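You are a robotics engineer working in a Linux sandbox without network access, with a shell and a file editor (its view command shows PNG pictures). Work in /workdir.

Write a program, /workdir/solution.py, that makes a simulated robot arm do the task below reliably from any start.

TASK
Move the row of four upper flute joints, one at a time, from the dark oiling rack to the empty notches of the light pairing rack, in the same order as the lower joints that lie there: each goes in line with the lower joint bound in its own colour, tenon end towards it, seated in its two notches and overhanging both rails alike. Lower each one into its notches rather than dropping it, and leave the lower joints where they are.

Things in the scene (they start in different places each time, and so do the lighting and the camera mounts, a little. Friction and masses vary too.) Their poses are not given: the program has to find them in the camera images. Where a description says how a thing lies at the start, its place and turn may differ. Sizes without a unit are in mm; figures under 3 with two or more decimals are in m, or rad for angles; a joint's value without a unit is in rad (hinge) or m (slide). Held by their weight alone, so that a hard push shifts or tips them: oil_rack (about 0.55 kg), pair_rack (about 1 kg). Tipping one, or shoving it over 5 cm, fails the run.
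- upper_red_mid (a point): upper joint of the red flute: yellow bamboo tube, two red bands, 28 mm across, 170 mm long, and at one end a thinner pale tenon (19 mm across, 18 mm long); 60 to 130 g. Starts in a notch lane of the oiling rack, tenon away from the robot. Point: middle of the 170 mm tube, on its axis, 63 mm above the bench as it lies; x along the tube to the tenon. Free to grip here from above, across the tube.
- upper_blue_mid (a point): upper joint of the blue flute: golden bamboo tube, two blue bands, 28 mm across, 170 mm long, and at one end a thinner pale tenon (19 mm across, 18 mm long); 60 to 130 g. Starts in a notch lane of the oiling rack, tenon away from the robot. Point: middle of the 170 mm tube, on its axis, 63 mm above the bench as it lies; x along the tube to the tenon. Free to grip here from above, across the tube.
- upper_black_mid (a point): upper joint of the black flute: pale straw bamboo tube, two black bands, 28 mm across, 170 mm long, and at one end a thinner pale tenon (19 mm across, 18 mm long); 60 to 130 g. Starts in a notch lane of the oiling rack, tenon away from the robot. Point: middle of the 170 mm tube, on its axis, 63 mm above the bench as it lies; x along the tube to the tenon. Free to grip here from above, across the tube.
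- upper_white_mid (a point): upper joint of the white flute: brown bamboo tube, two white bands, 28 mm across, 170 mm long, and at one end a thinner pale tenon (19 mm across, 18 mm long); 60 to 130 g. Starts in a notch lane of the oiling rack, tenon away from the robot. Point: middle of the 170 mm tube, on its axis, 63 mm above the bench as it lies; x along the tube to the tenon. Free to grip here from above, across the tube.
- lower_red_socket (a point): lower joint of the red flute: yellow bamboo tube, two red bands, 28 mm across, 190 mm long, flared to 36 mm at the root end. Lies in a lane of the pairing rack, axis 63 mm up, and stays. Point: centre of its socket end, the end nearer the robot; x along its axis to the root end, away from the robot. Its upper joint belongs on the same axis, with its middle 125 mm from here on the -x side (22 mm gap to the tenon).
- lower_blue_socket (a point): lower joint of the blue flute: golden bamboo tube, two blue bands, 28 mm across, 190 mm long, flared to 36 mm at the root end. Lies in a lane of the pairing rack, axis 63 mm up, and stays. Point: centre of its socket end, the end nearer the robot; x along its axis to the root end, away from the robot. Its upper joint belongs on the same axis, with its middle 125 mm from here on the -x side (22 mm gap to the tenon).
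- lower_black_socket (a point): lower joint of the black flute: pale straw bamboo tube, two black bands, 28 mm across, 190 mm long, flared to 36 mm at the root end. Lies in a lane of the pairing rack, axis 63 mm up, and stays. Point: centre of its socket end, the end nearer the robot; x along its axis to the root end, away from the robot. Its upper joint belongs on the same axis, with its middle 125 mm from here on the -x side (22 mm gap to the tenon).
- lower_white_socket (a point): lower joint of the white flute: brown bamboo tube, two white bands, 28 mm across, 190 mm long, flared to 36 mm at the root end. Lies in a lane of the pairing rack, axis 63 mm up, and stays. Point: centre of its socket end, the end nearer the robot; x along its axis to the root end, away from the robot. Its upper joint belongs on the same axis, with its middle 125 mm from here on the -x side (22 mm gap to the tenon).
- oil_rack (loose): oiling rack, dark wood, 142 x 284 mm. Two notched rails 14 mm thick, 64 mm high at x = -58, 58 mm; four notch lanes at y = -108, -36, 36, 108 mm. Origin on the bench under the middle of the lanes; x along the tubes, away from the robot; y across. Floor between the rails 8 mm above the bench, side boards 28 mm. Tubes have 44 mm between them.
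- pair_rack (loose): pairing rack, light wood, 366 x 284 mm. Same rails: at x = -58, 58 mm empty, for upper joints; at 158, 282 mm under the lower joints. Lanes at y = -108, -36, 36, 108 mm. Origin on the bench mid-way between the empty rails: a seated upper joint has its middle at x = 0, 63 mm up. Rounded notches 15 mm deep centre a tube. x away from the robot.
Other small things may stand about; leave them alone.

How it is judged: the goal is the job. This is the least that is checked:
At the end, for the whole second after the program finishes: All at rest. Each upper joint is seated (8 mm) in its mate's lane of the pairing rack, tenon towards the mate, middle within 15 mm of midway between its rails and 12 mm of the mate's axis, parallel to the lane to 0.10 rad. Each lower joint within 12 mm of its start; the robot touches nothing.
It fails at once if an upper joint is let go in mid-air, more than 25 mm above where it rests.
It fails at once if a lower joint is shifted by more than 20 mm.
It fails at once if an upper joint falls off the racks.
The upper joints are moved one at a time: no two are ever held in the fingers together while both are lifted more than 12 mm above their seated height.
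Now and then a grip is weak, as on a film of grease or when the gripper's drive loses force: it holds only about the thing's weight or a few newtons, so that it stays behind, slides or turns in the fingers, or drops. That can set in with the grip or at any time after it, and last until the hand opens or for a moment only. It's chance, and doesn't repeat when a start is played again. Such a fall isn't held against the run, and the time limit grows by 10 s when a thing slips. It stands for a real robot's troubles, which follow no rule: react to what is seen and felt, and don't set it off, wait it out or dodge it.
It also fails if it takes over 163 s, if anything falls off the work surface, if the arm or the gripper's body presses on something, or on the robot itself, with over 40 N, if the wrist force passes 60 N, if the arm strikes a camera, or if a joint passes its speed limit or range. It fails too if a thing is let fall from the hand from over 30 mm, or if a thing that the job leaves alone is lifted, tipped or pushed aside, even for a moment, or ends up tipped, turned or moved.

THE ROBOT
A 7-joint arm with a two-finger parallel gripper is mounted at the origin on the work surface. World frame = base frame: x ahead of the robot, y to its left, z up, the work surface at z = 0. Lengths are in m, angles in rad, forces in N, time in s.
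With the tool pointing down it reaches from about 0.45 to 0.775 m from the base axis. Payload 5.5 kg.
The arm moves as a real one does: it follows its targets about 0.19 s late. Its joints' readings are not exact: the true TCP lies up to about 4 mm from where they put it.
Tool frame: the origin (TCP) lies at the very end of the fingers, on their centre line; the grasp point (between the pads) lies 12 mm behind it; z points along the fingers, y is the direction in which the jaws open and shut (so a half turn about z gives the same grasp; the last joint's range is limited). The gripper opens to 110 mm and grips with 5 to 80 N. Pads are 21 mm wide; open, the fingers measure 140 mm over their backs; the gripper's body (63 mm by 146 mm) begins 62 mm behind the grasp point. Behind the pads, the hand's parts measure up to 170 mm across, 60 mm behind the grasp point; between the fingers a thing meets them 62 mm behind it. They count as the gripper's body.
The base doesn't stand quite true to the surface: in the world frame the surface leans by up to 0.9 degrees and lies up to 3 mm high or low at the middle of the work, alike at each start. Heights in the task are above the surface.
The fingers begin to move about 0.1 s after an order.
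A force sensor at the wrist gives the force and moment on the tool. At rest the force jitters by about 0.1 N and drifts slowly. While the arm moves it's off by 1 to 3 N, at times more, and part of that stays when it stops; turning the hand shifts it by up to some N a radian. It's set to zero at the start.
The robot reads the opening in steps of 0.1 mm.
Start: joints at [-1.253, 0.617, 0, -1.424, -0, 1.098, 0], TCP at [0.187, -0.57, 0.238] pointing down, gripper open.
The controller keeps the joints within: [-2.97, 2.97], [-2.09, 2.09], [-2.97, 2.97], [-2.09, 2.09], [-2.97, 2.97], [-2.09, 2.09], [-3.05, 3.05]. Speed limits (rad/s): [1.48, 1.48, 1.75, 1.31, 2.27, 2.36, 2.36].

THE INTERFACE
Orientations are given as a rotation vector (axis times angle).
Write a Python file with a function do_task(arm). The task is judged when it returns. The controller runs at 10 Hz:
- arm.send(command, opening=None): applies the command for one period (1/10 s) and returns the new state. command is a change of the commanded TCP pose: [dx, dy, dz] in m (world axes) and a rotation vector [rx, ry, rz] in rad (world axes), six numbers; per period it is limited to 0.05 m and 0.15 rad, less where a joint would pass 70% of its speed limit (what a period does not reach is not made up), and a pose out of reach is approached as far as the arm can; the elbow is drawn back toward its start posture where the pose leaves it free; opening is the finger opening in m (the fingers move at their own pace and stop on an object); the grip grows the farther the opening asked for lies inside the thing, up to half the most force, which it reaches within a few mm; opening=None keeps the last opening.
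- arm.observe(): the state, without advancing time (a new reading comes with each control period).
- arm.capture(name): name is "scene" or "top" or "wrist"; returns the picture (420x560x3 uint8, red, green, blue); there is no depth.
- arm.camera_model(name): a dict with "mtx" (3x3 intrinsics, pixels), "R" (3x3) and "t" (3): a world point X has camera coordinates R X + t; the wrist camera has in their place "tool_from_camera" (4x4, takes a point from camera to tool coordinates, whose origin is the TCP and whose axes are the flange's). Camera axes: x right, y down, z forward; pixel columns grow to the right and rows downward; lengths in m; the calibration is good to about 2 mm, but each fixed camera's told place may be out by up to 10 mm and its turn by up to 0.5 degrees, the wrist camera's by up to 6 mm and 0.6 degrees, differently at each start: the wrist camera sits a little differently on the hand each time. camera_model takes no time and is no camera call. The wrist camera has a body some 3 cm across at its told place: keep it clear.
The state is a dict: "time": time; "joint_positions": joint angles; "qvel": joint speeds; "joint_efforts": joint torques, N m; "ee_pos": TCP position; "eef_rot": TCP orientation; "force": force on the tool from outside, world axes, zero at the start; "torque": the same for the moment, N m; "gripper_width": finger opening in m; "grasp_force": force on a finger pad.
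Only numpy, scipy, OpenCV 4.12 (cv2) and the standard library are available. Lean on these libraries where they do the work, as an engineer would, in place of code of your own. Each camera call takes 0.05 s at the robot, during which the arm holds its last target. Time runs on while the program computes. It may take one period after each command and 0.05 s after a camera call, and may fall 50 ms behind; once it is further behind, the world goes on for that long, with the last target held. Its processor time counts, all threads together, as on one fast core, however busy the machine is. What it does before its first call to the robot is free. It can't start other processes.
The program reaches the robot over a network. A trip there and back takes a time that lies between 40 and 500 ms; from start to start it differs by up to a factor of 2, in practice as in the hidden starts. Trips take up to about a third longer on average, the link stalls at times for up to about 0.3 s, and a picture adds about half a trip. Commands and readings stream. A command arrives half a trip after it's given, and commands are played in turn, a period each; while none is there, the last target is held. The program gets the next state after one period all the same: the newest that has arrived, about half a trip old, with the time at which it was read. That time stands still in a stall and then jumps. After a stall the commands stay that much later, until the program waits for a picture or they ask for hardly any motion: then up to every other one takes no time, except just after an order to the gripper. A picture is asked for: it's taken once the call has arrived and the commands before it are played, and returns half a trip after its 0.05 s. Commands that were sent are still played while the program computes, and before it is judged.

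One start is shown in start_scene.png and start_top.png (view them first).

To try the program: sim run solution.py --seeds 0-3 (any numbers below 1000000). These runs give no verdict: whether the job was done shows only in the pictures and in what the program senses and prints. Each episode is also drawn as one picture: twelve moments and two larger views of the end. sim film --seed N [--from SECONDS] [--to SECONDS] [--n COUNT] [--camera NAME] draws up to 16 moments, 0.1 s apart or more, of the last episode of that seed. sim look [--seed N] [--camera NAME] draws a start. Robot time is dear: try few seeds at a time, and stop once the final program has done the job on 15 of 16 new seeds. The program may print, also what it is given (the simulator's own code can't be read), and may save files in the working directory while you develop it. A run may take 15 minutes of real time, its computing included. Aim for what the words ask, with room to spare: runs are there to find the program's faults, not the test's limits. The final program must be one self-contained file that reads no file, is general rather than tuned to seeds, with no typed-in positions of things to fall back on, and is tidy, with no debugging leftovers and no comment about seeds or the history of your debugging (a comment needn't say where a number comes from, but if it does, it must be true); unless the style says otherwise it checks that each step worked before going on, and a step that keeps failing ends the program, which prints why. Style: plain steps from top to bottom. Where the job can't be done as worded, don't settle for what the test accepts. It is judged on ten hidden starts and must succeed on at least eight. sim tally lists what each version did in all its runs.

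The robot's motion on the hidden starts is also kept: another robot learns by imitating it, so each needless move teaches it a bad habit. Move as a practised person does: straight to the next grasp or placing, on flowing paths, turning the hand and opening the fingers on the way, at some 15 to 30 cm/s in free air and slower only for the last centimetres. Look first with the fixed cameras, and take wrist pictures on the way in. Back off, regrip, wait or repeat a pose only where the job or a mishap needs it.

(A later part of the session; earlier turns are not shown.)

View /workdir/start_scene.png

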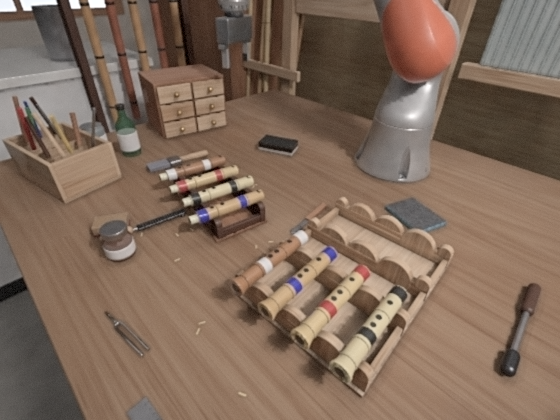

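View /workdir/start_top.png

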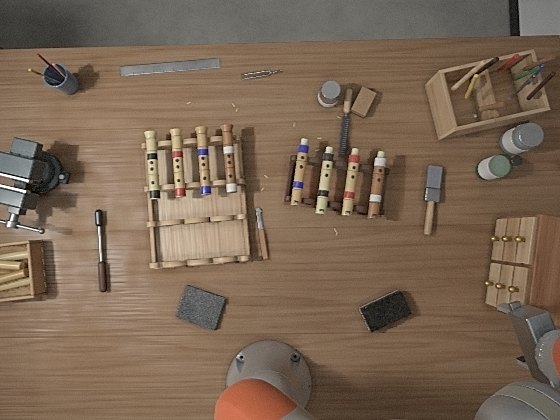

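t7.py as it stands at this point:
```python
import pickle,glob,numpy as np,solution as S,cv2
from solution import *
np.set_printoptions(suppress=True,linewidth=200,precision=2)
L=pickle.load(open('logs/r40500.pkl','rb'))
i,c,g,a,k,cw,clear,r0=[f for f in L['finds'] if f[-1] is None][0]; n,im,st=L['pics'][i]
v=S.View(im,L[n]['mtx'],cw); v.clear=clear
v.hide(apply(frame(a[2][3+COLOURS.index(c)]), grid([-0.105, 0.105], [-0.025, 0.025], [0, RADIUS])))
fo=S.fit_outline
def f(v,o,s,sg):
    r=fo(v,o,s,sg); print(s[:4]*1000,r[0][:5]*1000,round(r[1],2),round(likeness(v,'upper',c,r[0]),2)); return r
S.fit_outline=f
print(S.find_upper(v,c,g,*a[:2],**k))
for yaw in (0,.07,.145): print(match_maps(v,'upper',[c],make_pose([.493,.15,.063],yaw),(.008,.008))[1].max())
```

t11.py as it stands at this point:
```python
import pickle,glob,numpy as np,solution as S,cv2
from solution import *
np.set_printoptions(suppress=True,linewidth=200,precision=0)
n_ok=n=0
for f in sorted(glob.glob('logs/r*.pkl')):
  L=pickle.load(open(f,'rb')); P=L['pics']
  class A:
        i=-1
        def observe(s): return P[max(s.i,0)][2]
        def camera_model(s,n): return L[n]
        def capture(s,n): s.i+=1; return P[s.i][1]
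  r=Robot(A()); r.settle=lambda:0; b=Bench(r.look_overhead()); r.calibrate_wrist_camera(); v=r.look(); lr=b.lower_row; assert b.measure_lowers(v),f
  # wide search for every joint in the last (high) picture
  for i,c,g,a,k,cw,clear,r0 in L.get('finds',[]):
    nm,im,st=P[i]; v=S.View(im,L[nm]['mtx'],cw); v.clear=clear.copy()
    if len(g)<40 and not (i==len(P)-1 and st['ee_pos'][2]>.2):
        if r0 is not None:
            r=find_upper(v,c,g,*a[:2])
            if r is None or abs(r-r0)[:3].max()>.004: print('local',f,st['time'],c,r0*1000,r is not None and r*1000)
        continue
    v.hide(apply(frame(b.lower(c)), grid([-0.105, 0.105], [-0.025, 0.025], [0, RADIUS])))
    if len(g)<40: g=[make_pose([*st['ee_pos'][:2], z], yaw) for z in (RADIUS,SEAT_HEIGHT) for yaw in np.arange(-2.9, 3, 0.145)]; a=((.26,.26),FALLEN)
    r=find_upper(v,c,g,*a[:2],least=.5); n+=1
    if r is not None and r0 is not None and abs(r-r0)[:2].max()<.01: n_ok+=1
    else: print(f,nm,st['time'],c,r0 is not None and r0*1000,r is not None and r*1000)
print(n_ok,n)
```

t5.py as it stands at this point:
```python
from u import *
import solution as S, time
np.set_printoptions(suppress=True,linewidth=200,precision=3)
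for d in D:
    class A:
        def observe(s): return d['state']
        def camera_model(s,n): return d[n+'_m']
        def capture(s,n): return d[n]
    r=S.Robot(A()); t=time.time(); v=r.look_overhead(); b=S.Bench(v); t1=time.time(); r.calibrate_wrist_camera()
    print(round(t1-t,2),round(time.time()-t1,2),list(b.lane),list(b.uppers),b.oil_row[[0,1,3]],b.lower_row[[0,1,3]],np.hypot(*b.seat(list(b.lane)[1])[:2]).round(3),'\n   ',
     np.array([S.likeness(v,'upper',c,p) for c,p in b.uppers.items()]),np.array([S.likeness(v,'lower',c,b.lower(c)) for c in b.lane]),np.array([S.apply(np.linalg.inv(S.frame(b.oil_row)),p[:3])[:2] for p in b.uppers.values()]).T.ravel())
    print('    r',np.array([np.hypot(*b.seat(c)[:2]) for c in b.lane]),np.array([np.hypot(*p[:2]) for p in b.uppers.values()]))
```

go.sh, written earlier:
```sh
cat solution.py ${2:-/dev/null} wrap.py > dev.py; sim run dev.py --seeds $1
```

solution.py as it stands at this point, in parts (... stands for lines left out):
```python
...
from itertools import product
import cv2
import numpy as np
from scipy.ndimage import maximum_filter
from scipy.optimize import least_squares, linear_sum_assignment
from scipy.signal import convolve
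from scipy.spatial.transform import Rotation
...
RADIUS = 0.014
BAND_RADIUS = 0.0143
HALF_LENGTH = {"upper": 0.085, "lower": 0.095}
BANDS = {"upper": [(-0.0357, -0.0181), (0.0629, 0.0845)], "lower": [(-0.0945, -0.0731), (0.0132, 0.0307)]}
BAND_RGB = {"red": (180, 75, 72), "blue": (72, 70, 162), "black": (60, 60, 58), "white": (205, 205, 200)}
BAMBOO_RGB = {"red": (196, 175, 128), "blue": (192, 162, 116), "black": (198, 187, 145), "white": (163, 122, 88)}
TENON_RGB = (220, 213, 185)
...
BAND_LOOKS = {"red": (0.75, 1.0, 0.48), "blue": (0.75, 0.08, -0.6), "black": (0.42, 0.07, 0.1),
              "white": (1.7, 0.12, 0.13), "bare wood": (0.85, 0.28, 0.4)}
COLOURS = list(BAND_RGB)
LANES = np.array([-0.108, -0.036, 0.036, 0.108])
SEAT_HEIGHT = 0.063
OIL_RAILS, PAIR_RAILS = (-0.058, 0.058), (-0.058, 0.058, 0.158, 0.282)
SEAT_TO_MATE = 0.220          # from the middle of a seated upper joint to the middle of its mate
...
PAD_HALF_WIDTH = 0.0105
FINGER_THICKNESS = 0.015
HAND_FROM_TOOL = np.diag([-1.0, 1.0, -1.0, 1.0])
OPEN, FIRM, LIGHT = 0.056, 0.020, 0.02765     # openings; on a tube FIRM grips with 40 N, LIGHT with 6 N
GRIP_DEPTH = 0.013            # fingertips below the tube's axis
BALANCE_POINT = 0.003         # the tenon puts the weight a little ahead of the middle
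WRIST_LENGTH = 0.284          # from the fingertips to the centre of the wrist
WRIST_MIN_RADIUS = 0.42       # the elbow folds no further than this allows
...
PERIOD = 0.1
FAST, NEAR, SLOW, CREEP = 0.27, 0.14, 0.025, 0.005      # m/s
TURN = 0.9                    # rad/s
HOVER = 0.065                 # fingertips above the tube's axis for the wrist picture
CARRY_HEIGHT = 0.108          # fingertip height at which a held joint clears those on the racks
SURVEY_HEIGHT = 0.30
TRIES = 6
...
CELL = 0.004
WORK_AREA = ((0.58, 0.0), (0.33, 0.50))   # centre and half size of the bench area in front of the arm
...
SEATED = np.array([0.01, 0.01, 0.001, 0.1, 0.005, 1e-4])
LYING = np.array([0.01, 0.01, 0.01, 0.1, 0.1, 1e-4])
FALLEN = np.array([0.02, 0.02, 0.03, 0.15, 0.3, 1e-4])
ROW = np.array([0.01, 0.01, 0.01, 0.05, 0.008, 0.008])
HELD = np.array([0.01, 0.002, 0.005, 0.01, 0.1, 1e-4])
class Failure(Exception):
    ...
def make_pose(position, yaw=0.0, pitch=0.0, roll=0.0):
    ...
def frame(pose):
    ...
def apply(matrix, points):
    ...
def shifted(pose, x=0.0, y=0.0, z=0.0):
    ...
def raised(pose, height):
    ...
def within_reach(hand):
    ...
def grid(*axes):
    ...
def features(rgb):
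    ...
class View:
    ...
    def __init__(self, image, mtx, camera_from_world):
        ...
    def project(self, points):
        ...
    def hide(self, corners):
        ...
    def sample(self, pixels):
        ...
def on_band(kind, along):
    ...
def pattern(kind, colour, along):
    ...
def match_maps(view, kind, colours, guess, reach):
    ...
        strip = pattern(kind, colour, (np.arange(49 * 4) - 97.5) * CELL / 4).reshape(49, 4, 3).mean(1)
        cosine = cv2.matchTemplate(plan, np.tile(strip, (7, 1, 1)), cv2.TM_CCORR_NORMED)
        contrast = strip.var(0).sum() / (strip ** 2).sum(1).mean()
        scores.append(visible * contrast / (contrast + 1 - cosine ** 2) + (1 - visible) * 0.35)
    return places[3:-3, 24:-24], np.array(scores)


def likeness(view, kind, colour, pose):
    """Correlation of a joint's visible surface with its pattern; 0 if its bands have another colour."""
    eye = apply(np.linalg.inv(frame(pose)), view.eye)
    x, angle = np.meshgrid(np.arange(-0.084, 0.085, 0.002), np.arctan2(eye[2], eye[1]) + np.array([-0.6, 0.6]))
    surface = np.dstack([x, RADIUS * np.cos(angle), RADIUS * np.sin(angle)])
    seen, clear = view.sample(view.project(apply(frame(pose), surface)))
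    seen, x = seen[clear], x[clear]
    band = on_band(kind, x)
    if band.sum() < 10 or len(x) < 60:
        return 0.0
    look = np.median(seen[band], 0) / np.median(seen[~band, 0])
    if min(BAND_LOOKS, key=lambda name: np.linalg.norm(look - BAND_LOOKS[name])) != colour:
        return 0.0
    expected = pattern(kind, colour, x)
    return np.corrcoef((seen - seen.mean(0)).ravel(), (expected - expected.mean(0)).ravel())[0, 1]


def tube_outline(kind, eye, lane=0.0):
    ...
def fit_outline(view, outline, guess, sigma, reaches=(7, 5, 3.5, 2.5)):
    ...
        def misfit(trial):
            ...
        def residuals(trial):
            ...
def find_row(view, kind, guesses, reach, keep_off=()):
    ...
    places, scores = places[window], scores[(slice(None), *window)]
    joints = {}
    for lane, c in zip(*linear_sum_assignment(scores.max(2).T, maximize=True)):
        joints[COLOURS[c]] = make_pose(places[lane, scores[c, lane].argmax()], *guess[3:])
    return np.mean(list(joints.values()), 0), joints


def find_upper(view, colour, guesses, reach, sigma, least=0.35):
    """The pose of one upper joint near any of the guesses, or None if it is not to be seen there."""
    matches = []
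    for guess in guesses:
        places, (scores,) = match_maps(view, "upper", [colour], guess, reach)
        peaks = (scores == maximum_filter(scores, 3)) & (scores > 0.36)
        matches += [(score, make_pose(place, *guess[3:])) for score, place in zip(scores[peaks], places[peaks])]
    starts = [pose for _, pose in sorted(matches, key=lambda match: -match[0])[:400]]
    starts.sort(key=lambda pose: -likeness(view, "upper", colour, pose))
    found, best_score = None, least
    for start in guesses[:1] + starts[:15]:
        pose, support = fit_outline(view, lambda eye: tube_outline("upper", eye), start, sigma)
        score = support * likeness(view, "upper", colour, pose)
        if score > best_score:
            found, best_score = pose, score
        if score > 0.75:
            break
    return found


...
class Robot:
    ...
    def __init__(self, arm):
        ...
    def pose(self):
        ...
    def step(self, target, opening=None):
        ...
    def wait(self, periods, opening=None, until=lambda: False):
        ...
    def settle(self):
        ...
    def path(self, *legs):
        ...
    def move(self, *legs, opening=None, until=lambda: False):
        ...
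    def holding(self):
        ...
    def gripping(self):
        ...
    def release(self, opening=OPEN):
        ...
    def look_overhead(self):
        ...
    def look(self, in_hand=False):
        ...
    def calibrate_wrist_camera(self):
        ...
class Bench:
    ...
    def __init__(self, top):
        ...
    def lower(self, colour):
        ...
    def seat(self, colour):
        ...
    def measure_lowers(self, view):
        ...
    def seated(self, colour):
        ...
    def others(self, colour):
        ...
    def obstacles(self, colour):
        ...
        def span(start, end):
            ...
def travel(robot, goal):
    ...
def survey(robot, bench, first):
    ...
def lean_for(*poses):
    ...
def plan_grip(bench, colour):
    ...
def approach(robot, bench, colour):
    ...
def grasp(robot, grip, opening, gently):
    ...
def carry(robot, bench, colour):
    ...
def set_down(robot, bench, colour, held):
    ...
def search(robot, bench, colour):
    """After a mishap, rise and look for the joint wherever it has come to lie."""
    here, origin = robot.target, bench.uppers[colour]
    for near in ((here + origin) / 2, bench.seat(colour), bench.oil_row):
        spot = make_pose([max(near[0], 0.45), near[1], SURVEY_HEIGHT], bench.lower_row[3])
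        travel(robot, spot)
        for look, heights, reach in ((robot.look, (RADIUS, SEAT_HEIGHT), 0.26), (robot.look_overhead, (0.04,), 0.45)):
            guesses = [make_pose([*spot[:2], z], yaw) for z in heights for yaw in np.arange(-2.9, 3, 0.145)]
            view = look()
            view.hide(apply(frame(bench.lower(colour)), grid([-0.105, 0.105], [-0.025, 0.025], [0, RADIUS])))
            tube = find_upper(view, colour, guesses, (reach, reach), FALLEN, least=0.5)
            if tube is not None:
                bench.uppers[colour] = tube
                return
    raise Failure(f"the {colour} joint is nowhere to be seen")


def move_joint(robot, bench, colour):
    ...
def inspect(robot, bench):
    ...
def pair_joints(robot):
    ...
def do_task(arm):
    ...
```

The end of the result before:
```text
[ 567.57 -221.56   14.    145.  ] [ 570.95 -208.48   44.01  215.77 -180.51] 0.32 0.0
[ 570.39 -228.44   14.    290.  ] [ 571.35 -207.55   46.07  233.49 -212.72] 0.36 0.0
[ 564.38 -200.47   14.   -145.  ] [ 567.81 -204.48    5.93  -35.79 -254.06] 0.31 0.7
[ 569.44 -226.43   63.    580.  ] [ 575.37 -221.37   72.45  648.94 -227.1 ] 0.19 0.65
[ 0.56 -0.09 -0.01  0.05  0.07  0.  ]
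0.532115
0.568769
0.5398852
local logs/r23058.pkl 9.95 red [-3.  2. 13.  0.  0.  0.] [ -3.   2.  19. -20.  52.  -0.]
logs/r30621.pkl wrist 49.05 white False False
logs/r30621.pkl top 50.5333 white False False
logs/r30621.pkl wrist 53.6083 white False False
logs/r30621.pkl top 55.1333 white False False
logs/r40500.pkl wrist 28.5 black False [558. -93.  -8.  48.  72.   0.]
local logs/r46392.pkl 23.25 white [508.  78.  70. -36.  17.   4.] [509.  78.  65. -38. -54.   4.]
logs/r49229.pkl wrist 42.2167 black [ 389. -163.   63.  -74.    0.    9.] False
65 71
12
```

```bash
cd /workdir; cat >> t7.py <<'E'
S.fit_outline=fo
r=S.find_upper(v,c,g,*a[:2],**k); e=tube_outline('upper',apply(np.linalg.inv(frame(r)),v.eye))
o=im.copy(); o[v.clear==0]//=2; o=cv2.resize(o,None,fx=2,fy=2)
for q in v.project(apply(frame(r),e[:,0])): cv2.circle(o,tuple(np.int32(q*2)),1,(0,255,0),-1)
cv2.imwrite('a.png',o[...,::-1])
E
python t7.py
```

View /workdir/a.png

```text
[  499.76   -61.68    14.   -2900.  ] [  501.57   -60.13    16.17 -2936.06  -437.55] 0.28 0.0
[ 558.15 -101.66   14.    145.  ] [558.41 -92.98  -8.31  47.77  71.73] 0.77 0.71
[ 563.89 -176.14   14.   -145.  ] [ 568.71 -173.19   39.45 -107.33 -251.29] 0.26 0.7
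[ 562.9  -169.07   14.    435.  ] [ 563.3  -174.34    3.21  511.1    40.1 ] 0.22 0.74
[ 563.76 -189.68   14.      0.  ] [ 568.43 -185.1    35.59   13.78 -160.08] 0.38 0.68
[ 567.76 -285.68   14.      0.  ] [ 569.14 -294.77   12.98    7.72   72.06] 0.44 0.76
[ 560.69 -115.04   14.   -145.  ] [ 564.59 -109.74   23.92 -206.05 -304.41] 0.26 0.72
[ 566.16 -242.54   14.    435.  ] [ 572.57 -245.96   20.35  511.22  -28.32] 0.19 0.72
[ 561.02 -169.78   14.    580.  ] [ 564.82 -173.11    8.59  552.66  -84.36] 0.22 0.73
[ 565.14 -154.87   14.    290.  ] [ 567.44 -140.97   40.07  256.71 -117.83] 0.25 0.0
[ 567.73 -169.62   14.   -290.  ] [ 567.36 -172.25   39.74 -149.56 -132.38] 0.25 0.71
[ 564.64 -152.     63.   -290.  ] [ 564.76 -162.91   63.52 -260.75  125.55] 0.27 0.71
[ 567.57 -221.56   14.    145.  ] [ 570.95 -208.48   44.01  215.77 -180.51] 0.32 0.0
[ 570.39 -228.44   14.    290.  ] [ 571.35 -207.55   46.07  233.49 -212.72] 0.36 0.0
[ 564.38 -200.47   14.   -145.  ] [ 567.81 -204.48    5.93  -35.79 -254.06] 0.31 0.7
[ 569.44 -226.43   63.    580.  ] [ 575.37 -221.37   72.45  648.94 -227.1 ] 0.19 0.65
[ 0.56 -0.09 -0.01  0.05  0.07  0.  ]
0.532115
0.568769
0.5398852
```

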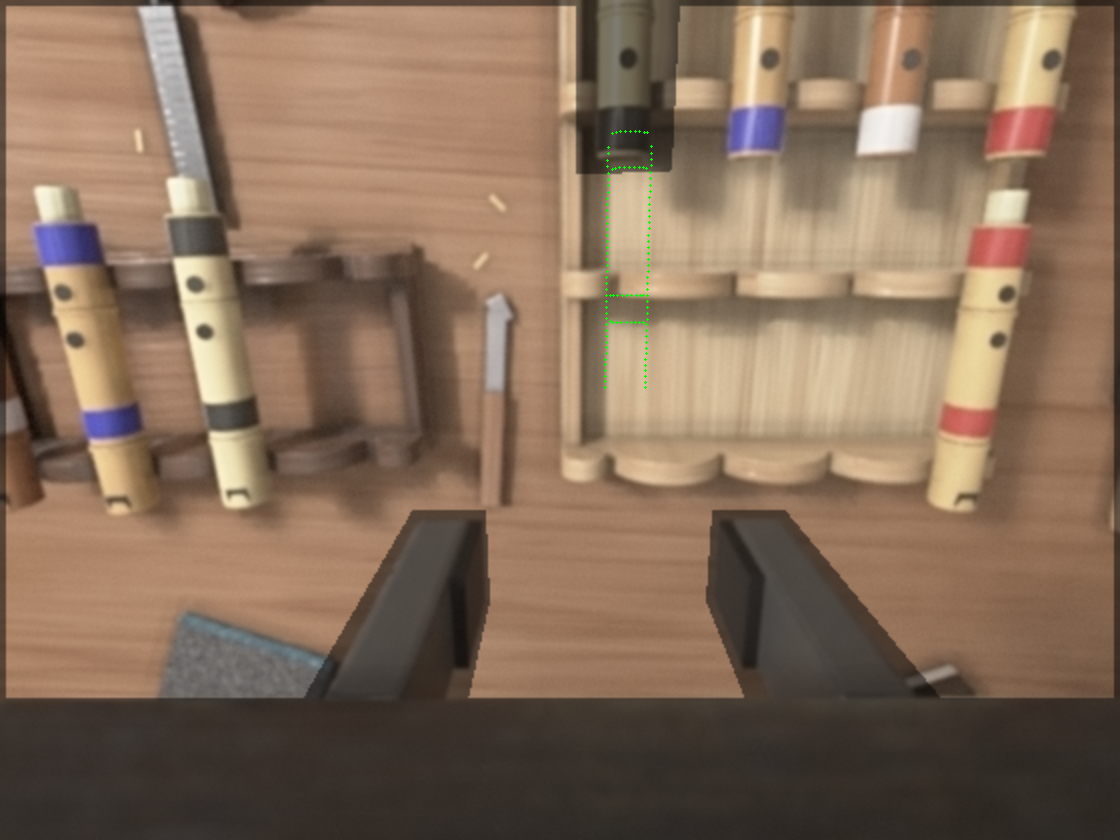

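```bash
cd /workdir; python - <<'E'
s=open('solution.py').read()
def rep(a,b):
    global s
    assert s.count(a)==1,a
    s=s.replace(a,b)
a=s.index("    if band.sum() < 10"); b=s.index("    expected = pattern(kind, colour, x)")
s=s[:a]+'''    for part in (band & (x < 0), band & (x > 0)) if both_bands else (band,):
        if part.sum() < 8 or len(x) < 60:
            return 0.0
        look = np.median(seen[part], 0) / np.median(seen[~band, 0])
        if min(BAND_LOOKS, key=lambda name: np.linalg.norm(look - BAND_LOOKS[name])) != colour:
            return 0.0
'''+s[b:]
rep("def likeness(view, kind, colour, pose):","def likeness(view, kind, colour, pose, both_bands=False):")
rep("sigma, least=0.35):","sigma, strict=False):")
rep('''-likeness(view, "upper", colour, pose))
    found, best_score = None, least''','''-likeness(view, "upper", colour, pose, strict))
    found, best_score = None, 0.5 if strict else 0.35''')
rep('''support * likeness(view, "upper", colour, pose)''','''support * likeness(view, "upper", colour, pose, strict)''')
rep("least=0.5","strict=True")
open('solution.py','w').write(s)
E
sed -i 's/least=.5/strict=True/' t11.py; python t11.py; python t5.py | grep -c "^0\|^1";  sh go.sh 18,19 lean.py | grep -v ' at \[.*off \[ *-\?[0-3]\.[0-9]* *-\?[0-3]\.[0-9]* *-\?[0-4]\.'
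```

```text
logs/r18669.pkl wrist 48.6083 blue [387. 403.  69. -97.  -4.   8.] False
logs/r18669.pkl wrist 48.6083 black [367. 186.  67. -91.  -5.   8.] False
local logs/r23058.pkl 9.95 red [-3.  2. 13.  0.  0.  0.] [ -3.   2.  19. -20.  52.  -0.]
logs/r23058.pkl wrist 42.3083 black [ 500. -294.   63.   48.   -3.    2.] [  548.  -287.    76. -3074.    82.    -0.]
logs/r30621.pkl wrist 49.05 white False False
logs/r30621.pkl top 50.5333 white False False
logs/r30621.pkl wrist 53.6083 white False False
logs/r30621.pkl top 55.1333 white False False
logs/r40500.pkl wrist 28.5 black False [493. 150.  67. 100.  20.  -0.]
local logs/r46392.pkl 23.25 white [508.  78.  70. -36.  17.   4.] [509.  78.  65. -38. -54.   4.]
logs/r49229.pkl wrist 42.2167 black [ 389. -163.   63.  -74.    0.    9.] False
logs/r49229.pkl wrist 42.2167 white [ 373. -379.   61.  -70.   -3.    9.] False
61 71
12
seed 18: ran (57.15 s, 2.08 s of it while the program computed)
  peaks (forces smoothed over 0.04 s; joint_speed as a share of its limit): {'wrist_N': 13.15, 'joint_speed': 0.6}
  printed:
    lowers True [ 582.7 -290.6   61.    20.2   -6.     6.4] [ -1.2 -10.7  -1.7  -0.5  -7.1   6.4]
    6.8 blue at [550.  85.  66.  43.  -9.] off [-0.   4.4  3.2] [ -5. -10.] like 0.89 sup 0.81 cpu 0.02
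    PLAN (array([0.5533, 0.085 , 0.053 , 0.0434, 0.    , 0.    ]), 0.056)
    15.8 red at [563. 158.  68.  43. -17.] off [0.4 4.6 5.2] [-10. -17.] like 0.85 sup 0.97 cpu 0.01
    PLAN (array([0.5652, 0.1579, 0.0552, 0.0428, 0.0825, 0.    ]), 0.056)
    LEANED red
    The grip on the red joint failed.
    24.7 red at [ 359. -290.   67.   -4.   39.] off [155.2 194.1  52.6] [2896.   39.] like 0.86 sup 0.77 cpu 0.68
    27.6 red at [ 360. -287.   72.   22.  -12.] off [1.6 3.6 5.9] [ 26. -51.] like 0.77 sup 0.90 cpu 0.02
    PLAN (array([ 0.363 , -0.2845,  0.0679,  0.0217,  0.0825,  0.45  ]), 0.056)
    35.7 white at [556. 230.  70.  44. -20.] off [0.7 5.5 6.9] [  6. -19.] like 0.80 sup 0.91 cpu 0.03
    PLAN (array([0.5593, 0.2301, 0.0571, 0.044 , 0.    , 0.    ]), 0.056)
    46.6 black at [552. 302.  70.  43.   8.] off [0.1 4.7 6.9] [-2.  8.] like 0.81 sup 0.90 cpu 0.03
    PLAN (array([0.555 , 0.3024, 0.0566, 0.043 , 0.    , 0.    ]), 0.056)
    All four upper joints are seated in line with their mates.
    logs/r20963.pkl
seed 19: ran (57.29 s, 2.07 s of it while the program computed)
  peaks (forces smoothed over 0.04 s; joint_speed as a share of its limit): {'wrist_N': 12.62, 'joint_speed': 0.52}
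  printed:
    lowers True [ 626.3 -220.9   63.4   56.3   -8.9    2.1] [ -5.5 -15.    0.5  -5.7  -9.3   2.1]
    PLAN (array([ 0.4681,  0.0393,  0.0525, -0.4127,  0.    ,  0.    ]), 0.056)
    12.4 red at [ 409. -269.   56.   60.  -74.] off [ 0.6  0.3 -5. ] [  3. -65.] like 0.72 sup 0.81 cpu 0.03
    15.3 white at [ 495.  107.   68. -418.  -11.] off [-0.7  3.6  5.2] [-11. -11.] like 0.87 sup 0.89 cpu 0.02
    PLAN (array([ 0.4981,  0.1053,  0.0551, -0.4185,  0.    ,  0.    ]), 0.056)
    LEANED white
    The grip on the white joint failed.
    23.6 white at [ 405. -240.   74.   58.   -8.] off [ 86.1 156.5  60.4] [2958.   -8.] like 0.86 sup 0.70 cpu 0.67
    PLAN (array([ 0.4068, -0.2423,  0.0692,  0.0609,  0.    , -0.25  ]), 0.056)
    The grip on the white joint failed.
    PLAN (array([ 0.4074, -0.2425,  0.0708,  0.0615,  0.    , -0.25  ]), 0.056)
    PLAN (array([ 0.5312,  0.1701,  0.0543, -0.4141,  0.023 ,  0.    ]), 0.056)
    45.9 blue at [ 546.  243.   69. -416.   -6.] off [-0.1  4.3  5.7] [-9. -6.] like 0.92 sup 0.94 cpu 0.02
    PLAN (array([ 0.5486,  0.2416,  0.0559, -0.4161,  0.    ,  0.    ]), 0.056)
    All four upper joints are seated in line with their mates.
    logs/r32562.pkl
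seed 18 drawn, picture: /workdir/pics/film_41_18.png
seed 19 drawn, picture: /workdir/pics/film_41_19.png
2 run
```

```bash
cd /workdir; sed -i 's/np.arange(-2.9, 3, 0.145)/np.arange(-1.8, 1.81, 0.12)/' solution.py t11.py; sed -i 's/len(g)<40/len(g)<30/g' t11.py; python t11.py | tail -12; cat solution.py; awk 'length>120{print FILENAME": "FNR}' solution.py
```

```text
logs/r20963.pkl wrist 55.625 white [ 365. -403.   60.   24.   -7.    6.] False
local logs/r23058.pkl 9.95 red [-3.  2. 13.  0.  0.  0.] [ -3.   2.  19. -20.  52.  -0.]
logs/r23058.pkl wrist 42.3083 black [ 500. -294.   63.   48.   -3.    2.] False
logs/r30621.pkl wrist 49.05 white False False
logs/r30621.pkl top 50.5333 white False False
logs/r30621.pkl wrist 53.6083 white False False
logs/r30621.pkl top 55.1333 white False False
logs/r40500.pkl wrist 28.5 black False [493. 150.  67. 100.  20.  -0.]
local logs/r46392.pkl 23.25 white [508.  78.  70. -36.  17.   4.] [509.  78.  65. -38. -54.   4.]
logs/r49229.pkl wrist 42.2167 black [ 389. -163.   63.  -74.    0.    9.] False
logs/r49229.pkl wrist 42.2167 white [ 373. -379.   61.  -70.   -3.    9.] False
69 81
"""Move four upper flute joints from the oiling rack into line with their mates on the pairing rack.

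Poses are arrays (x, y, z, yaw, pitch, roll) in m and rad. A joint's pose is that of the middle of
its tube. The hand's pose is that of the fingertips, with x towards the wrist camera and z up.
"""
from itertools import product

import cv2
import numpy as np
from scipy.ndimage import maximum_filter
from scipy.optimize import least_squares, linear_sum_assignment
from scipy.signal import convolve
from scipy.spatial.transform import Rotation

cv2.setNumThreads(1)

# Joints and racks
RADIUS = 0.014
BAND_RADIUS = 0.0143
HALF_LENGTH = {"upper": 0.085, "lower": 0.095}
BANDS = {"upper": [(-0.0357, -0.0181), (0.0629, 0.0845)], "lower": [(-0.0945, -0.0731), (0.0132, 0.0307)]}
BAND_RGB = {"red": (180, 75, 72), "blue": (72, 70, 162), "black": (60, 60, 58), "white": (205, 205, 200)}
BAMBOO_RGB = {"red": (196, 175, 128), "blue": (192, 162, 116), "black": (198, 187, 145), "white": (163, 122, 88)}
TENON_RGB = (220, 213, 185)
# A band's features() divided by the brightness of the bamboo beside it
BAND_LOOKS = {"red": (0.75, 1.0, 0.48), "blue": (0.75, 0.08, -0.6), "black": (0.42, 0.07, 0.1),
              "white": (1.7, 0.12, 0.13), "bare wood": (0.85, 0.28, 0.4)}
COLOURS = list(BAND_RGB)
LANES = np.array([-0.108, -0.036, 0.036, 0.108])
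SEAT_HEIGHT = 0.063
OIL_RAILS, PAIR_RAILS = (-0.058, 0.058), (-0.058, 0.058, 0.158, 0.282)
SEAT_TO_MATE = 0.220          # from the middle of a seated upper joint to the middle of its mate

# Hand
PAD_HALF_WIDTH = 0.0105
FINGER_THICKNESS = 0.015
HAND_FROM_TOOL = np.diag([-1.0, 1.0, -1.0, 1.0])
OPEN, FIRM, LIGHT = 0.056, 0.020, 0.02765     # openings; on a tube FIRM grips with 40 N, LIGHT with 6 N
GRIP_DEPTH = 0.013            # fingertips below the tube's axis
BALANCE_POINT = 0.003         # the tenon puts the weight a little ahead of the middle
WRIST_LENGTH = 0.284          # from the fingertips to the centre of the wrist
WRIST_MIN_RADIUS = 0.42       # the elbow folds no further than this allows

# Motion
PERIOD = 0.1
FAST, NEAR, SLOW, CREEP = 0.27, 0.14, 0.025, 0.005      # m/s
TURN = 0.9                    # rad/s
HOVER = 0.065                 # fingertips above the tube's axis for the wrist picture
CARRY_HEIGHT = 0.108          # fingertip height at which a held joint clears those on the racks
SURVEY_HEIGHT = 0.30
TRIES = 6

# Search
CELL = 0.004
WORK_AREA = ((0.58, 0.0), (0.33, 0.50))   # centre and half size of the bench area in front of the arm

# How uncertain each part of a joint's guessed pose is
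SEATED = np.array([0.01, 0.01, 0.001, 0.1, 0.005, 1e-4])
LYING = np.array([0.01, 0.01, 0.01, 0.1, 0.1, 1e-4])
FALLEN = np.array([0.02, 0.02, 0.03, 0.15, 0.3, 1e-4])
ROW = np.array([0.01, 0.01, 0.01, 0.05, 0.008, 0.008])
HELD = np.array([0.01, 0.002, 0.005, 0.01, 0.1, 1e-4])


class Failure(Exception):
    """The job cannot go on."""


# ---------------------------------------------------------------------------------- geometry

def make_pose(position, yaw=0.0, pitch=0.0, roll=0.0):
    return np.array([*position, yaw, pitch, roll], float)


def frame(pose):
    matrix = np.eye(4)
    matrix[:3, :3] = Rotation.from_euler("ZYX", pose[3:]).as_matrix()
    matrix[:3, 3] = pose[:3]
    return matrix


def apply(matrix, points):
    return np.asarray(points) @ matrix[:3, :3].T + matrix[:3, 3]


def shifted(pose, x=0.0, y=0.0, z=0.0):
    """The pose moved along its own axes."""
    return make_pose(apply(frame(pose), [x, y, z]), *pose[3:])


def raised(pose, height):
    return pose + [0, 0, height, 0, 0, 0]


def within_reach(hand):
    """The hand's pose, pushed away from the base if the arm cannot fold that far."""
    wrist = shifted(hand, z=WRIST_LENGTH)[:2]
    return hand + make_pose([*wrist * max(0.0, WRIST_MIN_RADIUS / np.linalg.norm(wrist) - 1), 0])


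def grid(*axes):
    return np.stack(np.meshgrid(*axes), -1).reshape(-1, len(axes))


# ------------------------------------------------------------------------------------ vision

def features(rgb):
    """Brightness and two colour-contrast channels."""
    r, g, b = np.moveaxis(np.float32(rgb) / 128, -1, 0)
    return np.stack([(r + g + b) / 3, 2 * (r - g), 0.75 * (r + g) - 1.5 * b], -1)


class View:
    """A picture, the camera that took it, and a mask of the pixels that nothing hides."""

    def __init__(self, image, mtx, camera_from_world):
        self.features = cv2.GaussianBlur(features(image), (0, 0), 0.7)
        self.mtx, self.camera_from_world = mtx, camera_from_world
        self.eye = np.linalg.inv(camera_from_world)[:3, 3]
        self.clear = np.zeros(image.shape[:2], np.uint8)
        self.clear[3:-3, 3:-3] = 1

    def project(self, points):
        rays = apply(self.camera_from_world, points) @ self.mtx.T
        return rays[..., :2] / np.maximum(rays[..., 2:], 1e-3)

    def hide(self, corners):
        cv2.fillConvexPoly(self.clear, cv2.convexHull(np.int32(self.project(corners))), 0)

    def sample(self, pixels):
        pixels = np.float32(pixels)
        return (cv2.remap(self.features, pixels, None, cv2.INTER_LINEAR),
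                cv2.remap(self.clear, pixels, None, cv2.INTER_NEAREST) > 0)


def on_band(kind, along):
    return np.any([(start <= along) & (along <= end) for start, end in BANDS[kind]], axis=0)


def pattern(kind, colour, along):
    """The colours of a joint at the given places along its axis."""
    rgb = np.tile(BAMBOO_RGB[colour], (len(along), 1))
    rgb[along > HALF_LENGTH[kind]] = TENON_RGB
    rgb[on_band(kind, along)] = BAND_RGB[colour]
    return features(rgb)


def match_maps(view, kind, colours, guess, reach):
    """Slide each colour's pattern about the guessed pose: the places tried, and a map of scores per colour.

    A score is 1 for a perfect match at any brightness, 0.5 for a plain surface of the mean colour,
    and falls to 0.35 where the place is hidden.
    """
    nx, ny = np.ceil(np.divide(reach, CELL)).astype(int)
    x, y = np.meshgrid(np.arange(-nx - 24, nx + 25) * CELL, np.arange(-ny - 3, ny + 4) * CELL)
    places = apply(frame(guess), np.dstack([x, y, np.zeros_like(x)]))
    plan, clear = view.sample(view.project(places + [0, 0, RADIUS / 2]))
    plan = cv2.medianBlur(plan, 3)            # takes out the finger holes
    visible = cv2.blur(np.float32(clear), (49, 7))[3:-3, 24:-24] ** 2
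    scores = []
    for colour in colours:
        plan[~clear] = features(BAMBOO_RGB[colour])
        strip = pattern(kind, colour, (np.arange(49 * 4) - 97.5) * CELL / 4).reshape(49, 4, 3).mean(1)
        cosine = cv2.matchTemplate(plan, np.tile(strip, (7, 1, 1)), cv2.TM_CCORR_NORMED)
        contrast = strip.var(0).sum() / (strip ** 2).sum(1).mean()
        scores.append(visible * contrast / (contrast + 1 - cosine ** 2) + (1 - visible) * 0.35)
    return places[3:-3, 24:-24], np.array(scores)


def likeness(view, kind, colour, pose, both_bands=False):
    """Correlation of a joint's visible surface with its pattern; 0 if its bands have another colour."""
    eye = apply(np.linalg.inv(frame(pose)), view.eye)
    x, angle = np.meshgrid(np.arange(-0.084, 0.085, 0.002), np.arctan2(eye[2], eye[1]) + np.array([-0.6, 0.6]))
    surface = np.dstack([x, RADIUS * np.cos(angle), RADIUS * np.sin(angle)])
    seen, clear = view.sample(view.project(apply(frame(pose), surface)))
    seen, x = seen[clear], x[clear]
    band = on_band(kind, x)
    for part in (band & (x < 0), band & (x > 0)) if both_bands else (band,):
        if part.sum() < 8 or len(x) < 60:
            return 0.0
        look = np.median(seen[part], 0) / np.median(seen[~band, 0])
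        if min(BAND_LOOKS, key=lambda name: np.linalg.norm(look - BAND_LOOKS[name])) != colour:
            return 0.0
    expected = pattern(kind, colour, x)
    return np.corrcoef((seen - seen.mean(0)).ravel(), (expected - expected.mean(0)).ravel())[0, 1]


def tube_outline(kind, eye, lane=0.0):
    """(point, tangent) pairs on a tube's two sides and on its bands' edges, as seen from eye."""
    facing = np.arctan2(eye[2], eye[1] - lane)
    side = np.arccos(RADIUS / max(np.hypot(eye[2], eye[1] - lane), RADIUS))
    edges = []
    for x, a in product(np.arange(-0.082, 0.082, 0.004), (facing - side, facing + side)):
        r = BAND_RADIUS if on_band(kind, x) else RADIUS
        edges.append([(x, lane + r * np.cos(a), r * np.sin(a)), (1, 0, 0)])
    for x, a in product(np.ravel(BANDS[kind]), facing + np.linspace(-0.9, 0.9, 9)):
        edges.append([(x, lane + BAND_RADIUS * np.cos(a), BAND_RADIUS * np.sin(a)), (0, -np.sin(a), np.cos(a))])
    return np.array(edges)


def fit_outline(view, outline, guess, sigma, reaches=(7, 5, 3.5, 2.5)):
    """Pull an outline onto the picture's edges, searching less far (in pixels) each round.

    sigma is how uncertain each part of the guess is. Returns the pose and the share of the
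    visible outline that lies on an edge.
    """
    pose = guess
    for reach in reaches:
        points, tangents = outline(apply(np.linalg.inv(frame(pose)), view.eye)).swapaxes(0, 1)
        pixels = view.project(apply(frame(pose), points))
        ahead = view.project(apply(frame(pose), points + 0.001 * tangents)) - pixels
        normals = ahead[:, ::-1] * [1, -1] / np.linalg.norm(ahead, axis=1, keepdims=True)
        offsets = np.arange(-reach - 1, reach + 1.1, 0.25)
        across, clear = view.sample(pixels[:, None] + offsets[:, None] * normals[:, None])
        contrast = np.linalg.norm(across[:, 8:] - across[:, :-8], axis=2)
        best, visible = contrast.argmax(1), clear.all(1)
        weight = np.minimum(contrast.max(1) / 0.3, 1) * (visible & (best > 0) & (best < contrast.shape[1] - 1))
        targets = pixels + offsets[4:-4][best, None] * normals

        def misfit(trial):
            return ((view.project(apply(frame(trial), points)) - targets) * normals).sum(1)

        def residuals(trial):
            error = misfit(trial) / (reach / 4)
            return np.r_[weight * np.sign(error) * np.sqrt(np.log1p(error ** 2)), (trial - guess) / sigma]

        pose = least_squares(residuals, pose, x_scale=sigma, method="lm", xtol=1e-4, ftol=1e-4).x
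    on_edge = (np.abs(misfit(pose)) < 1.2) & (weight > 0.2)
    return pose, on_edge.sum() / max(visible.sum(), 30)


def find_row(view, kind, guesses, reach, keep_off=()):
    """Find four joints side by side. Returns the row's pose and, lane by lane, each colour's pose."""
    pitch = round((LANES[1] - LANES[0]) / CELL)
    slack = 5 if kind == "upper" else 1       # cells by which a joint may lie out of line
    rows = []
    for guess in guesses:
        places, scores = match_maps(view, kind, COLOURS, guess, np.add(reach, (0, LANES[-1])))
        for pose in keep_off:
            scores[:, np.linalg.norm(places - pose[:3], axis=2) < 0.11] = 0
        near = maximum_filter(scores.max(0), (1, 2 * slack + 1))
        total = sum(near[lane * pitch:len(near) - (3 - lane) * pitch] for lane in range(4))
        rows.append((total.max(), np.unravel_index(total.argmax(), total.shape), places, scores, guess))
    _, (j, i), places, scores, guess = max(rows, key=lambda row: row[0])
    window = np.s_[j:j + 3 * pitch + 1:pitch, max(i - slack, 0):i + slack + 1]
    places, scores = places[window], scores[(slice(None), *window)]
    joints = {}
    for lane, c in zip(*linear_sum_assignment(scores.max(2).T, maximize=True)):
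        joints[COLOURS[c]] = make_pose(places[lane, scores[c, lane].argmax()], *guess[3:])
    return np.mean(list(joints.values()), 0), joints


def find_upper(view, colour, guesses, reach, sigma, strict=False):
    """The pose of one upper joint near any of the guesses, or None if it is not to be seen there."""
    matches = []
    for guess in guesses:
        places, (scores,) = match_maps(view, "upper", [colour], guess, reach)
        peaks = (scores == maximum_filter(scores, 3)) & (scores > 0.36)
        matches += [(score, make_pose(place, *guess[3:])) for score, place in zip(scores[peaks], places[peaks])]
    starts = [pose for _, pose in sorted(matches, key=lambda match: -match[0])[:400]]
    starts.sort(key=lambda pose: -likeness(view, "upper", colour, pose, strict))
    found, best_score = None, 0.5 if strict else 0.35
    for start in guesses[:1] + starts[:15]:
        pose, support = fit_outline(view, lambda eye: tube_outline("upper", eye), start, sigma)
        score = support * likeness(view, "upper", colour, pose, strict)
        if score > best_score:
            found, best_score = pose, score
        if score > 0.75:
            break
    return found


# ------------------------------------------------------------------------------------- robot

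class Robot:
    """Smooth hand motion, the gripper and the cameras."""

    def __init__(self, arm):
        self.arm = arm
        self.state = arm.observe()
        self.target, self.opening = self.pose(), None
        self.wrist = arm.camera_model("wrist")
        self.hand_from_camera = HAND_FROM_TOOL @ self.wrist["tool_from_camera"]

    def pose(self):
        rotation = Rotation.from_rotvec(self.state["eef_rot"]) * Rotation.from_matrix(HAND_FROM_TOOL[:3, :3])
        return make_pose(self.state["ee_pos"], *rotation.as_euler("ZYX"))

    def step(self, target, opening=None):
        turn = Rotation.from_euler("ZYX", target[3:]) * Rotation.from_euler("ZYX", self.target[3:]).inv()
        command = np.r_[target[:3] - self.target[:3], turn.as_rotvec()]
        self.state = self.arm.send(command, None if opening == self.opening else opening)
        self.target, self.opening = target, opening or self.opening

    def wait(self, periods, opening=None, until=lambda: False):
        for _ in range(periods):
            self.step(self.target, opening)
            if until():
                return True
        return False

    def settle(self):
        """Let the arm catch up with its target."""
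        if not self.wait(20, until=lambda: np.linalg.norm(self.state["ee_pos"] - self.target[:3]) < 0.004):
            self.target = self.pose()

    def path(self, *legs):
        """One target per period through (pose, speed) legs, with rounded corners and gentle ends."""
        poses, times = [self.target], [0.0]
        for pose, speed in legs:
            change = pose - poses[-1]
< truncated lines 324-374 >
...   def calibrate_wrist_camera(self):
        """Find how the camera really sits from the outline of the open fingertips."""
        camera = self.hand_from_camera[:3, 3]
        view = View(self.arm.capture("wrist"), self.wrist["mtx"], np.linalg.inv(self.hand_from_camera))
        edges = []
        for y in np.array([-0.5, 0.5]) * self.state["gripper_width"]:
            edges += [[(x, y, 0) - camera, (1, 0, 0)] for x in np.linspace(-0.008, 0.008, 12)]
            edges += [[(-PAD_HALF_WIDTH, y, z) - camera, (0, 0, 1)] for z in np.linspace(0.003, 0.018, 12)]
            edges += [[(PAD_HALF_WIDTH, y + np.sign(y) * d, 0) - camera, (0, 1, 0)]
                      for d in np.linspace(0.002, 0.012, 8)]
        pose, support = fit_outline(view, lambda eye: np.array(edges), make_pose(camera),
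                                    np.repeat([0.004, 0.006], 3), reaches=(18, 10, 5, 2.5))
        if support > 0.6:
            self.hand_from_camera = frame(make_pose(camera)) @ np.linalg.inv(frame(pose)) @ self.hand_from_camera
        else:
            print("The fingertips were not seen clearly; using the wrist camera's told mount.")


# --------------------------------------------------------------------------------- the bench

class Bench:
    """What is known of the racks and joints, first from the overhead camera."""

    def __init__(self, top):
        centre, reach = WORK_AREA
        guesses = [make_pose([*centre, SEAT_HEIGHT], yaw) for yaw in np.arange(-0.6, 0.61, 0.1)]
        reach = np.subtract(reach, (0, LANES[-1]))
        _, lowers = find_row(top, "lower", guesses, reach)
        _, uppers = find_row(top, "upper", guesses, reach, keep_off=lowers.values())
        self.lane = dict(zip(lowers, LANES))
        for kind, joints in (("lower", lowers), ("upper", uppers)):
            for colour, guess in joints.items():
                joints[colour], _ = fit_outline(top, lambda eye: tube_outline(kind, eye), guess, SEATED, (3, 2, 1.5))
                if likeness(top, kind, colour, joints[colour]) < 0.35:
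                    raise Failure(f"the overhead camera does not show the {colour} {kind} joint")
        self.uppers = uppers
        self.oil_row = np.mean(list(uppers.values()), 0)
        self.lower_row = np.mean(list(lowers.values()), 0)

    def lower(self, colour):
        return shifted(self.lower_row, y=self.lane[colour])

    def seat(self, colour):
        return shifted(self.lower(colour), x=-SEAT_TO_MATE)

    def measure_lowers(self, view):
        """Refine the row of lower joints from a wrist picture. False if too little of it shows."""
        guess, _ = find_row(view, "lower", [self.lower_row], (0.028, 0.028))
        fits = [fit_outline(view, lambda eye: np.vstack([tube_outline("lower", eye, y) for y in LANES]),
                            shifted(make_pose(guess[:3], guess[3]), y=aside), ROW) for aside in (-0.006, 0, 0.006)]
        row, support = max(fits, key=lambda fit: fit[1])
        seen = sum(likeness(view, "lower", c, shifted(row, y=y)) > 0.45 for c, y in self.lane.items())
        if support < 0.65 or seen < 2:
            return False
        self.lower_row = row
        return True

    def seated(self, colour):
        upper, seat = self.uppers[colour], self.seat(colour)
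        offset = apply(np.linalg.inv(frame(seat)), upper[:3])
        return np.all(np.abs(offset) < (0.008, 0.007, 0.008)) and np.all(np.abs(upper - seat)[3:5] < (0.05, 0.15))

    def others(self, colour):
        return [pose for c, pose in self.uppers.items() if c != colour] + [self.lower(c) for c in COLOURS]

    def obstacles(self, colour):
        """Points on top of everything known that the hand must miss when it reaches for this joint."""
        def span(start, end):
            return np.linspace(start, end, int((end - start) / 0.004) + 2)

        level = frame(shifted(self.lower_row, x=-SEAT_TO_MATE, z=-SEAT_HEIGHT))
        x, y, _ = apply(np.linalg.inv(level), self.uppers[colour][:3])
        points = [apply(level, grid(span(x - 0.1, x + 0.1), span(y - 0.1, y + 0.1), [0.003]))]
        for rack, rails in ((level, PAIR_RAILS), (frame(shifted(self.oil_row, z=-SEAT_HEIGHT)), OIL_RAILS)):
            length = span(rails[0] - 0.013, rails[-1] + 0.013)
            parts = [grid(span(x - 0.01, x + 0.01), span(-0.142, 0.142), [0.064]) for x in rails]
            parts += [grid(length, [-0.14, -0.135, -0.13, 0.13, 0.135, 0.14], [0.028]),
                      grid(length, span(-0.14, 0.14), [0.008])]
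            points.append(apply(rack, np.vstack(parts)))
        x, angle = grid(span(-0.095, 0.103), np.linspace(0, np.pi, 13)).T
        tube = np.column_stack([x, RADIUS * np.cos(angle), RADIUS * np.sin(angle)])
        return np.vstack(points + [apply(frame(pose), tube) for pose in self.others(colour)])


# ------------------------------------------------------------------------------------- steps

def travel(robot, goal):
    """Rise clear of the joints, if need be, and go on to the goal with open fingers."""
    rise = shifted(robot.target, z=max(0.0, CARRY_HEIGHT - robot.target[2]))
    for target in robot.path((rise, NEAR), (goal, FAST)):
        robot.step(target, OPEN if target[2] > CARRY_HEIGHT else None)


def survey(robot, bench, first):
    """On the way to the first joint, measure the pairing rack with the wrist camera."""
    rough = bench.lower_row
    towards = np.sign(bench.uppers[first][1] - rough[1])
    for sideways in (0.18, 0.0):
        spot = [rough[0] - 0.08, rough[1] + towards * sideways, SURVEY_HEIGHT]
        robot.move((make_pose(spot, (rough[3] + bench.oil_row[3]) / 2), FAST), opening=OPEN)
        if bench.measure_lowers(robot.look()):
            break
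    else:
        raise Failure("the wrist camera does not show the lower joints")
    overhead_error = make_pose([*(bench.lower_row - rough)[:2], 0])
    bench.oil_row = bench.oil_row + overhead_error
    bench.uppers = {colour: pose + overhead_error for colour, pose in bench.uppers.items()}


def lean_for(*poses):
    """How far the hand must lean to reach places close to the robot's base."""
    nearest = min(np.linalg.norm(pose[:2]) for pose in poses)
    return float(np.clip((WRIST_MIN_RADIUS + 0.005 - nearest) / (0.8 * WRIST_LENGTH), 0, 0.45))


def plan_grip(bench, colour):
    """The most ordinary hand pose and opening with room for the fingers, or None if there is none."""
    tube, obstacles = bench.uppers[colour], bench.obstacles(colour)
    obstacles = obstacles[np.linalg.norm(obstacles - tube[:3], axis=1) < 0.18]
    lean = lean_for(tube, bench.seat(colour))
    rolls, depths, openings = (0, 0.25, -0.25, 0.45, -0.45), (GRIP_DEPTH, 0.008, 0.005), (OPEN, 0.044, 0.036)
    alongs = (BALANCE_POINT, -0.015, 0.02, -0.035, 0.035)     # all let the fingers pass between the rails
    for roll, along, depth, opening in product(rolls, alongs, depths, openings):
        grip = shifted(make_pose(shifted(tube, x=along)[:3], tube[3], lean, roll), z=-depth)
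        x, y, z = apply(np.linalg.inv(frame(grip)), obstacles).T
        at_fingers = (abs(x) < PAD_HALF_WIDTH + 0.004) & (abs(y) < opening / 2 + FINGER_THICKNESS + 0.003) & (z > -0.003)
        at_body = (abs(x) < 0.036) & (abs(y) < 0.088) & (z > 0.069)
        if not np.any(at_fingers | at_body) and np.allclose(within_reach(grip), grip, atol=0.001):
            return grip, opening
    return None


def approach(robot, bench, colour):
    """Go to just above where the joint is thought to lie and measure it. False if it is not there."""
    tube = bench.uppers[colour]
    hover = make_pose(tube[:3], tube[3], lean_for(tube, bench.seat(colour)))
    travel(robot, shifted(hover, x=BALANCE_POINT, z=max(tube[2], SEAT_HEIGHT) + HOVER - tube[2]))
    tube = find_upper(robot.look(), colour, [tube], (0.024, 0.024), LYING)
    if tube is not None:
        bench.uppers[colour] = tube
    return tube is not None


def grasp(robot, grip, opening, gently):
    """Reach down and close the fingers. True if they hold something firmly."""
    free = robot.state["force"][2]
    legs = [(shifted(grip, z=0.04), NEAR), (grip, NEAR)]
    if gently:
        legs[1:] = [(shifted(grip, z=0.022), NEAR), (shifted(grip, z=0.01), SLOW), (grip, CREEP)]
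    if robot.move(*legs, opening=opening, until=lambda: robot.state["force"][2] - free > 7):
        robot.step(shifted(robot.target, z=0.02))
        return False
    robot.settle()
    return robot.wait(12, FIRM, until=robot.gripping)


def carry(robot, bench, colour):
    """Lift the joint and take it over its notches. Returns its pose in the hand, or None if the grip failed."""
    tube, seat, grip = bench.uppers[colour], bench.seat(colour), robot.target
    level = np.linalg.inv(frame(make_pose(grip[:3], grip[3])))
    expected = make_pose(apply(level, tube[:3]) * [1, 0, 1], 0, tube[4] if abs(tube[4]) > 0.1 else 0)
    height = CARRY_HEIGHT + seat[2] - SEAT_HEIGHT + 0.12 * abs(expected[4])
    above = make_pose([*shifted(seat, x=-expected[0])[:2], height], seat[3], grip[4])
    for target in robot.path((shifted(grip, z=max(height - grip[2], 0.03)), NEAR), (above, FAST)):
        robot.step(target)
        if not robot.gripping() and target[2] < grip[2] + 0.02:
            robot.step(grip, LIGHT)           # it has hardly left its place: put it back
            robot.settle()
            return None
        if not robot.holding():
            return None

    view = robot.look(in_hand=True)
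    if not robot.holding():
        return None
    turned = [make_pose([expected[0], 0, z], 0, pitch) for z in (0.004, 0.014) for pitch in np.arange(-0.75, 0.8, 0.125)]
    held = find_upper(view, colour, [expected], (0.012, 0.0), HELD)
    if held is None:
        held = find_upper(view, colour, turned, (0.024, 0.0), HELD)
    if held is None:
        return expected
    if held[2] > expected[2] - 0.004 and abs(held[4] - expected[4]) < 0.1:
        held[2:] = expected[2:]               # no more than the picture's own error
    held[2] = min(held[2], expected[2])       # a tube only ever slides down
    return held


def set_down(robot, bench, colour, held):
    """Lower the joint until the notches bear it, and let go. True if it is then seen seated.

    The grip is eased just before touching, so that the tube can level itself and slide in the
    pads rather than load the stiff arm.
    """
    seat = bench.seat(colour)
    along = -held[0] / np.cos(held[4])
    goal = make_pose(shifted(seat, x=along)[:3] - [0, 0, shifted(held, x=along)[2]], seat[3], robot.target[4])
    free = robot.state["force"][2]
    clearance = 0.007 + 0.06 * abs(np.tan(held[4]))
    for target in robot.path((raised(goal, clearance), NEAR), (raised(goal, -0.001), SLOW)):
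        robot.step(target, LIGHT if target[2] < goal[2] + clearance + 0.001 else None)
    for _ in range(3):
        if robot.wait(4, until=lambda: robot.state["force"][2] - free > 2.5 or not robot.holding()):
            break
        robot.step(raised(robot.target, -0.003))
    robot.release()
    tube = find_upper(robot.look(), colour, [seat], (0.02, 0.02), LYING)
    bench.uppers[colour] = seat if tube is None else tube
    return tube is not None and bench.seated(colour)


def search(robot, bench, colour):
    """After a mishap, rise and look for the joint wherever it has come to lie."""
    here, origin = robot.target, bench.uppers[colour]
    for near in ((here + origin) / 2, bench.seat(colour), bench.oil_row):
        spot = make_pose([max(near[0], 0.45), near[1], SURVEY_HEIGHT], bench.lower_row[3])
        travel(robot, spot)
        for look, heights, reach in ((robot.look, (RADIUS, SEAT_HEIGHT), 0.26), (robot.look_overhead, (0.04,), 0.45)):
            guesses = [make_pose([*spot[:2], z], yaw) for z in heights for yaw in np.arange(-1.8, 1.81, 0.12)]
            view = look()
            view.hide(apply(frame(bench.lower(colour)), grid([-0.105, 0.105], [-0.025, 0.025], [0, RADIUS])))
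            tube = find_upper(view, colour, guesses, (reach, reach), FALLEN, strict=True)
            if tube is not None:
                bench.uppers[colour] = tube
                return
    raise Failure(f"the {colour} joint is nowhere to be seen")


def move_joint(robot, bench, colour):
    """Bring one joint to its seat, trying again from wherever a mishap leaves it."""
    for _ in range(TRIES):
        if not approach(robot, bench, colour):
            print(f"The {colour} joint is not where it was expected.")
            search(robot, bench, colour)
            continue
        if bench.seated(colour):
            return
        plan = plan_grip(bench, colour)
        if plan is None:
            raise Failure(f"the {colour} joint lies where the fingers have no room")
        grip, opening = plan
        if not grasp(robot, grip, opening, gently=grip[2] < 0.035 or opening < OPEN):
            print(f"The {colour} joint was not gripped firmly.")
            robot.release(opening)
            continue
        held = carry(robot, bench, colour)
        if held is None:
            print(f"The grip on the {colour} joint failed.")
            robot.release(opening)
            if np.linalg.norm((robot.target - grip)[:2]) > 0.06:
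                search(robot, bench, colour)
            continue
        if set_down(robot, bench, colour, held):
            return
        print(f"The {colour} joint is not seated.")
    raise Failure(f"the {colour} joint could not be seated in {TRIES} tries")


def inspect(robot, bench):
    """Withdraw above the pairing rack and return the colours that are not seen seated."""
    middle = shifted(bench.lower_row, x=0.03 - SEAT_TO_MATE)
    travel(robot, make_pose([max(middle[0], 0.43), middle[1], 0.25], middle[3]))
    view, wrong = robot.look(), []
    for colour in COLOURS:
        tube = find_upper(view, colour, [bench.seat(colour)], (0.024, 0.024), SEATED)
        if tube is not None:
            bench.uppers[colour] = tube
        if tube is None or not bench.seated(colour):
            wrong.append(colour)
    return wrong


def pair_joints(robot):
    # 1. Find both rows from overhead, and the wrist camera's true mount.
    bench = Bench(robot.look_overhead())
    robot.calibrate_wrist_camera()

    # 2. Nearest joint first, so that none is carried over those still waiting.
    to_move = sorted(COLOURS, key=lambda colour: abs(bench.uppers[colour][1] - bench.lower_row[1]))
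    survey(robot, bench, to_move[0])

    # 3. Move them one at a time, then check the whole row and put right what was disturbed.
    for _ in range(3):
        for colour in to_move:
            move_joint(robot, bench, colour)
        to_move = inspect(robot, bench)
        if not to_move:
            print("All four upper joints are seated in line with their mates.")
            return
    raise Failure(f"still not seated: {', '.join(to_move)}")


def do_task(arm):
    try:
        pair_joints(Robot(arm))
    except Failure as reason:
        print(f"Stopped: {reason}.")
solution.py: 487
solution.py: 537
```

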